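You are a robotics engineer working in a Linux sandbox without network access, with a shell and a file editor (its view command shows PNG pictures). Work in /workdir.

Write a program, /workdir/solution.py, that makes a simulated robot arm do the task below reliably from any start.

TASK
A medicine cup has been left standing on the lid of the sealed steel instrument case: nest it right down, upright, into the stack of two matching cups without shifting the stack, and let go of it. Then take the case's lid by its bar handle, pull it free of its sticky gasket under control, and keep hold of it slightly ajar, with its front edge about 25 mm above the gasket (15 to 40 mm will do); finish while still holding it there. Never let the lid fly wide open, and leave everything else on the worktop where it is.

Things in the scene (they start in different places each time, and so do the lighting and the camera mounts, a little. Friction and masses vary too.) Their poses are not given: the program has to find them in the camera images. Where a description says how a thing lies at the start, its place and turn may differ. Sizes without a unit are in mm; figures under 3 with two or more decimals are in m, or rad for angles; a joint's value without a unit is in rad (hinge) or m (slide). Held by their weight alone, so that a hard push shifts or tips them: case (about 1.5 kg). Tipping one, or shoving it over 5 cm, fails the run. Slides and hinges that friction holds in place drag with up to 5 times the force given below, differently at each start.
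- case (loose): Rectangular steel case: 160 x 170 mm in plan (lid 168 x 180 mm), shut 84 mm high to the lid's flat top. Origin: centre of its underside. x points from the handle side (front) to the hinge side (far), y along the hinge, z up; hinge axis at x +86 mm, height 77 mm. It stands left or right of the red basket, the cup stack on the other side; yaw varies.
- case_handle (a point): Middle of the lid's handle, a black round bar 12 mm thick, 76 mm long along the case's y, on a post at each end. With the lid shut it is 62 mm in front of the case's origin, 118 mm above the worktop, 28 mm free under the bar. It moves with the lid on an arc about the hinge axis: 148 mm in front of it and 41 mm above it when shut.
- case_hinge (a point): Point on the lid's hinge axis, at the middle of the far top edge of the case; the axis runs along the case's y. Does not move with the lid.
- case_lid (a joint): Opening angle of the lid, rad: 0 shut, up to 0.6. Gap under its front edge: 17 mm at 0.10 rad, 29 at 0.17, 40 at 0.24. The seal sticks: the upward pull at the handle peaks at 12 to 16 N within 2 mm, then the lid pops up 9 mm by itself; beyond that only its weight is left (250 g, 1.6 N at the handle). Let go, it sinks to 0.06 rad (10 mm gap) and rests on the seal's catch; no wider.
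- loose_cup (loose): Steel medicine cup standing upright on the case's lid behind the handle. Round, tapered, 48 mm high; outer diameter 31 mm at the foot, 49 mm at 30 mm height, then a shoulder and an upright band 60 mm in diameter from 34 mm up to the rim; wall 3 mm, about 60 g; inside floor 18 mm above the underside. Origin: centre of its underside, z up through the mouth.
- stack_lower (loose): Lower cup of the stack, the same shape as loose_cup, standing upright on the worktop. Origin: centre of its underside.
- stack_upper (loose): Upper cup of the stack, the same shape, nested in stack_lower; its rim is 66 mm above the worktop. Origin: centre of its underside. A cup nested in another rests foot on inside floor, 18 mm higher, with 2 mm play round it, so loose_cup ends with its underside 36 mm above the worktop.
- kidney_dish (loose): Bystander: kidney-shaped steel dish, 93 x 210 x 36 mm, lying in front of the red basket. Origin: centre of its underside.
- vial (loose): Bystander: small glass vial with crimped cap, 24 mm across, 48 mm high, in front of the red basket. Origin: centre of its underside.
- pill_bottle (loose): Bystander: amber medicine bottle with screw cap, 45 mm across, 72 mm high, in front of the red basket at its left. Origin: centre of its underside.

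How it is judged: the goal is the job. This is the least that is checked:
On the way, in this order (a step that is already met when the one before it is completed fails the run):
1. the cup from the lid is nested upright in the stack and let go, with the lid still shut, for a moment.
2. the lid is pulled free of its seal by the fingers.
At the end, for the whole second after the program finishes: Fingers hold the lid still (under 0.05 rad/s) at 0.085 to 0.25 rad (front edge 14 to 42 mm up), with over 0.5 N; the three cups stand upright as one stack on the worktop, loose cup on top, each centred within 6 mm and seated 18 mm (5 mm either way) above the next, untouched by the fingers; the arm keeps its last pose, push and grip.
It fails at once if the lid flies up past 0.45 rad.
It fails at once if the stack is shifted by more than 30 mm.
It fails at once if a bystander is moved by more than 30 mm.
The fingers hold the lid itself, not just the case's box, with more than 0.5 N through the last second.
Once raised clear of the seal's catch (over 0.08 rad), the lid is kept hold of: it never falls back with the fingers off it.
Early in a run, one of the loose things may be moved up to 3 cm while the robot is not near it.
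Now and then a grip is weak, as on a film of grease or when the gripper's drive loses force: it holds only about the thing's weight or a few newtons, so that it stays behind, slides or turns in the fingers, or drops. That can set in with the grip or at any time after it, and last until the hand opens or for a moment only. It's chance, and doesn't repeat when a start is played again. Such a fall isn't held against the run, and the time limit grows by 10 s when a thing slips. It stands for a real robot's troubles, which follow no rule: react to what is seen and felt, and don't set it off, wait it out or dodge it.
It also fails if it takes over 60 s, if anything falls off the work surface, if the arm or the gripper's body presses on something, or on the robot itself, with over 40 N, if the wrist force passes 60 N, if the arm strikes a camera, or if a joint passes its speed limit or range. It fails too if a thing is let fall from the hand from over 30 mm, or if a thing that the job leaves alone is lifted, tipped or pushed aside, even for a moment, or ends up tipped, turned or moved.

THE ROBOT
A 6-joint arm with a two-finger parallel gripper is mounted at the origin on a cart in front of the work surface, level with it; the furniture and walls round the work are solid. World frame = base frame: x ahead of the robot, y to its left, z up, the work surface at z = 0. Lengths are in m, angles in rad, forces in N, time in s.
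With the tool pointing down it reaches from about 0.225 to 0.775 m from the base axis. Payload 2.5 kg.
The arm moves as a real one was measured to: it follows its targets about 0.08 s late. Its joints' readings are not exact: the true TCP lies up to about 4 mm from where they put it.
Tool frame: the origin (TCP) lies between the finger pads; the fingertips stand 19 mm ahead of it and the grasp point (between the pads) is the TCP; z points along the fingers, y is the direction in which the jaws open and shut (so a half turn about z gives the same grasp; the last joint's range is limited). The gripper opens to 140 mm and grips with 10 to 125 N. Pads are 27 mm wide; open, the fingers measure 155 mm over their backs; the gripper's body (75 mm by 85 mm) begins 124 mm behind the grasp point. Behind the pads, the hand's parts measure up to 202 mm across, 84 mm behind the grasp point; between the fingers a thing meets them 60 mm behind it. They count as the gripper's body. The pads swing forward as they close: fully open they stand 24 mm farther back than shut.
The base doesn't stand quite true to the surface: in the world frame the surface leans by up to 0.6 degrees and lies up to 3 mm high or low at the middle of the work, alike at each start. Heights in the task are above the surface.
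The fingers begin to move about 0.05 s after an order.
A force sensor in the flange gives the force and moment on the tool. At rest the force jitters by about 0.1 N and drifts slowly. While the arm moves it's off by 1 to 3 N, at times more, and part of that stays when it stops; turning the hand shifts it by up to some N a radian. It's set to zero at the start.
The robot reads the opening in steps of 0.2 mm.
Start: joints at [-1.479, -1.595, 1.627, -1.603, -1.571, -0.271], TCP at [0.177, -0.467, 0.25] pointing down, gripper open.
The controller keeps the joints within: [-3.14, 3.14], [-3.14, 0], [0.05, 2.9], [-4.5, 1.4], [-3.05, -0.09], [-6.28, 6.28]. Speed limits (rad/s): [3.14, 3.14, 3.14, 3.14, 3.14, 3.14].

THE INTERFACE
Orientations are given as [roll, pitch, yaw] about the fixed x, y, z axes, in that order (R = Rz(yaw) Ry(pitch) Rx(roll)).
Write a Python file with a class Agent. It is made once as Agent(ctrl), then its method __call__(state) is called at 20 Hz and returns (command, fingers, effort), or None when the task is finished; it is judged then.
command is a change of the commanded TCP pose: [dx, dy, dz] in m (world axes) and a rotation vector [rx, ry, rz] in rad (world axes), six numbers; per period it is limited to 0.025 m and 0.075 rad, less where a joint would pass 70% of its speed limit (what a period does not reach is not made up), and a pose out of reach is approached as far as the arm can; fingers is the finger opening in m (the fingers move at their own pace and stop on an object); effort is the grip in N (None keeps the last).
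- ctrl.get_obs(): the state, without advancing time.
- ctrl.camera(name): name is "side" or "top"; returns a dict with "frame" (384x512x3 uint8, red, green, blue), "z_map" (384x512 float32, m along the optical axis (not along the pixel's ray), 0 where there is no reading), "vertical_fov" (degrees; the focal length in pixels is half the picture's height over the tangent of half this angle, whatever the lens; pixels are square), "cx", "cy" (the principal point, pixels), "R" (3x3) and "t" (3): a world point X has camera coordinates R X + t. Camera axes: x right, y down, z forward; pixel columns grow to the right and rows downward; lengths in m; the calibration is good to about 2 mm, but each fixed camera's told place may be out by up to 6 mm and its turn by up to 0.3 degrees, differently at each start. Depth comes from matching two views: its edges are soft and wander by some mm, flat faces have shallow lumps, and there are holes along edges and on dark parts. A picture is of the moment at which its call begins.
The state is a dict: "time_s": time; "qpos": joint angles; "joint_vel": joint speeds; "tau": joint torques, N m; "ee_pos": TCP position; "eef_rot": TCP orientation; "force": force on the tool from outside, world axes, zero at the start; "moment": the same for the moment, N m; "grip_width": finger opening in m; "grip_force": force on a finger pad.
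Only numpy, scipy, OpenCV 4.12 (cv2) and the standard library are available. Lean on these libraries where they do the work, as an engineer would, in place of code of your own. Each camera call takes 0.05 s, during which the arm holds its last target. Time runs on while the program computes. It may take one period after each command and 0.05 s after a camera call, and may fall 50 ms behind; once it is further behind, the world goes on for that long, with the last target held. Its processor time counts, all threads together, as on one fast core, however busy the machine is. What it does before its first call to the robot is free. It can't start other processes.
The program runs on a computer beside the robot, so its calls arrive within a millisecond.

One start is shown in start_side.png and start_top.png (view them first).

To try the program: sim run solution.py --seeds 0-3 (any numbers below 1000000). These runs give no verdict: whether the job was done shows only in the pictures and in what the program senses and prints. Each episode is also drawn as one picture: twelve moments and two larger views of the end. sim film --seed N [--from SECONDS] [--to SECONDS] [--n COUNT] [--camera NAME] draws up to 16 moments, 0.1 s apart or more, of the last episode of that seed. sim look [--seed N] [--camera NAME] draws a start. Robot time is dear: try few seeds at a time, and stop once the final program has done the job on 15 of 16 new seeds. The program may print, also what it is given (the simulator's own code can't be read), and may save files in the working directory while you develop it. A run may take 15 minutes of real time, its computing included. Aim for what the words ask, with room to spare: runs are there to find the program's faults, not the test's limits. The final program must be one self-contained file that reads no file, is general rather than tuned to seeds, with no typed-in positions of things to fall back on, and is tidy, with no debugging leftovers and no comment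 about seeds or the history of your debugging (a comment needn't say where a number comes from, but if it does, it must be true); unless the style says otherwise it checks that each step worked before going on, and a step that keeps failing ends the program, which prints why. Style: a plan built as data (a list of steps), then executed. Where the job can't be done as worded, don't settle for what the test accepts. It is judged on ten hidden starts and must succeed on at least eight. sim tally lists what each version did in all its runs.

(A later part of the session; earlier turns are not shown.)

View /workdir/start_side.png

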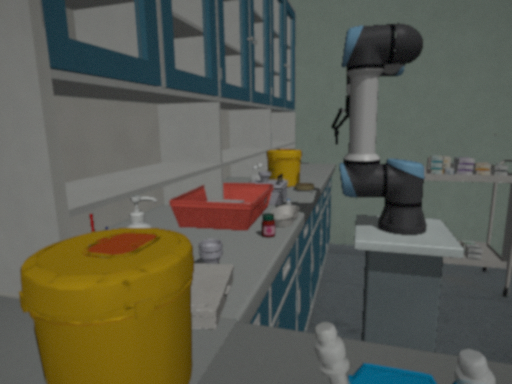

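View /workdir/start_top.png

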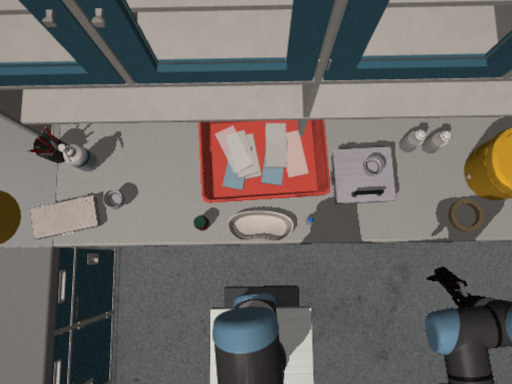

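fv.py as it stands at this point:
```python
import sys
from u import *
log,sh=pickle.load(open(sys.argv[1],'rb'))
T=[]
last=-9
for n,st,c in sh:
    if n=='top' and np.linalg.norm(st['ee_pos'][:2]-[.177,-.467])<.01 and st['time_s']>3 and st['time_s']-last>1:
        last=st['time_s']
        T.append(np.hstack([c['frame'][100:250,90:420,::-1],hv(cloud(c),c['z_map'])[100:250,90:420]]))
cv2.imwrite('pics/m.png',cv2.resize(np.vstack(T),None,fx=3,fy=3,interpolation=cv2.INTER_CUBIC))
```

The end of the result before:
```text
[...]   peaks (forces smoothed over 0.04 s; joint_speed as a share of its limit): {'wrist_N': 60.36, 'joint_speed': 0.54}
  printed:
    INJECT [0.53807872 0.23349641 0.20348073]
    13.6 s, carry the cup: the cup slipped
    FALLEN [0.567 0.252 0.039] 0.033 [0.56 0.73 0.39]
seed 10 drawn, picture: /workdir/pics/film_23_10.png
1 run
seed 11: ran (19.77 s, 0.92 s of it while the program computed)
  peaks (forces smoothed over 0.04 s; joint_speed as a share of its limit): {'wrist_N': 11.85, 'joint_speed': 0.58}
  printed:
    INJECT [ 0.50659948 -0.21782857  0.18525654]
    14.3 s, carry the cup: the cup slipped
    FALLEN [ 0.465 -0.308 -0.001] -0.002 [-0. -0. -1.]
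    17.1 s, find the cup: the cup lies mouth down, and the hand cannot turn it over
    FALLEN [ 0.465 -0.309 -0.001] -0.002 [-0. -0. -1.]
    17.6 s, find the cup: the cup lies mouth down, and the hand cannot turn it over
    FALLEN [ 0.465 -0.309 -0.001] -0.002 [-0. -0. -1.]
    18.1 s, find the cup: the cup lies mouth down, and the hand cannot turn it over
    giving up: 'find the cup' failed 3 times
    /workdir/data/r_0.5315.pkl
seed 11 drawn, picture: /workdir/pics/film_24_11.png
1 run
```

View /workdir/pics/film_23_10.png

```bash
cd /workdir; python3 fv.py data/r_0.5315.pkl; sim film --seed 10 --from 13.2 --to 17.2 --n 6 --camera top
```

View /workdir/pics/m.png

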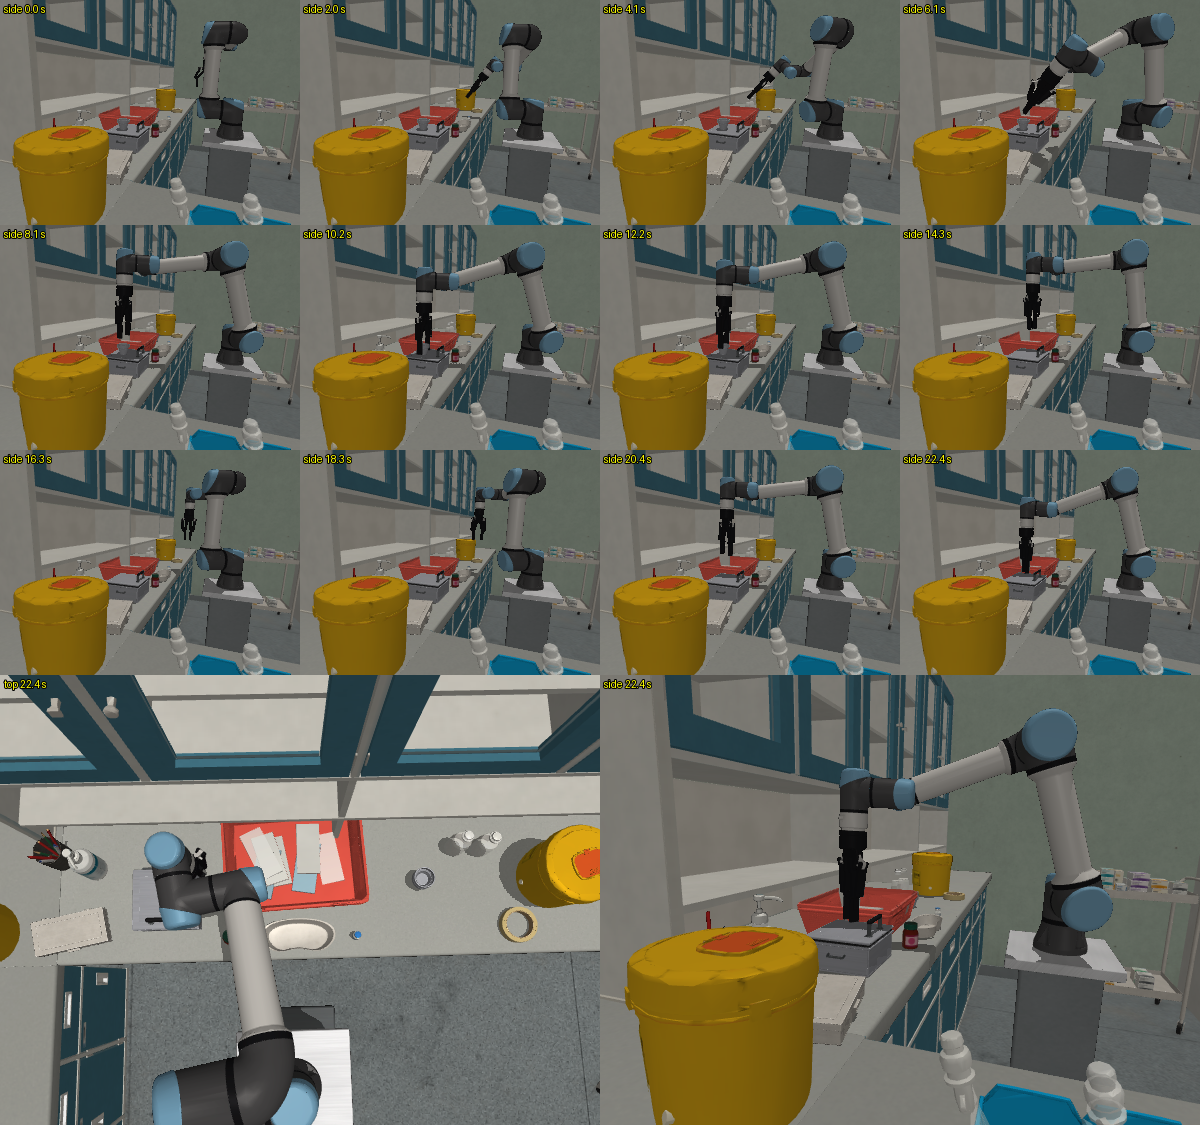

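```text
picture: /workdir/pics/part_1_10.png
```

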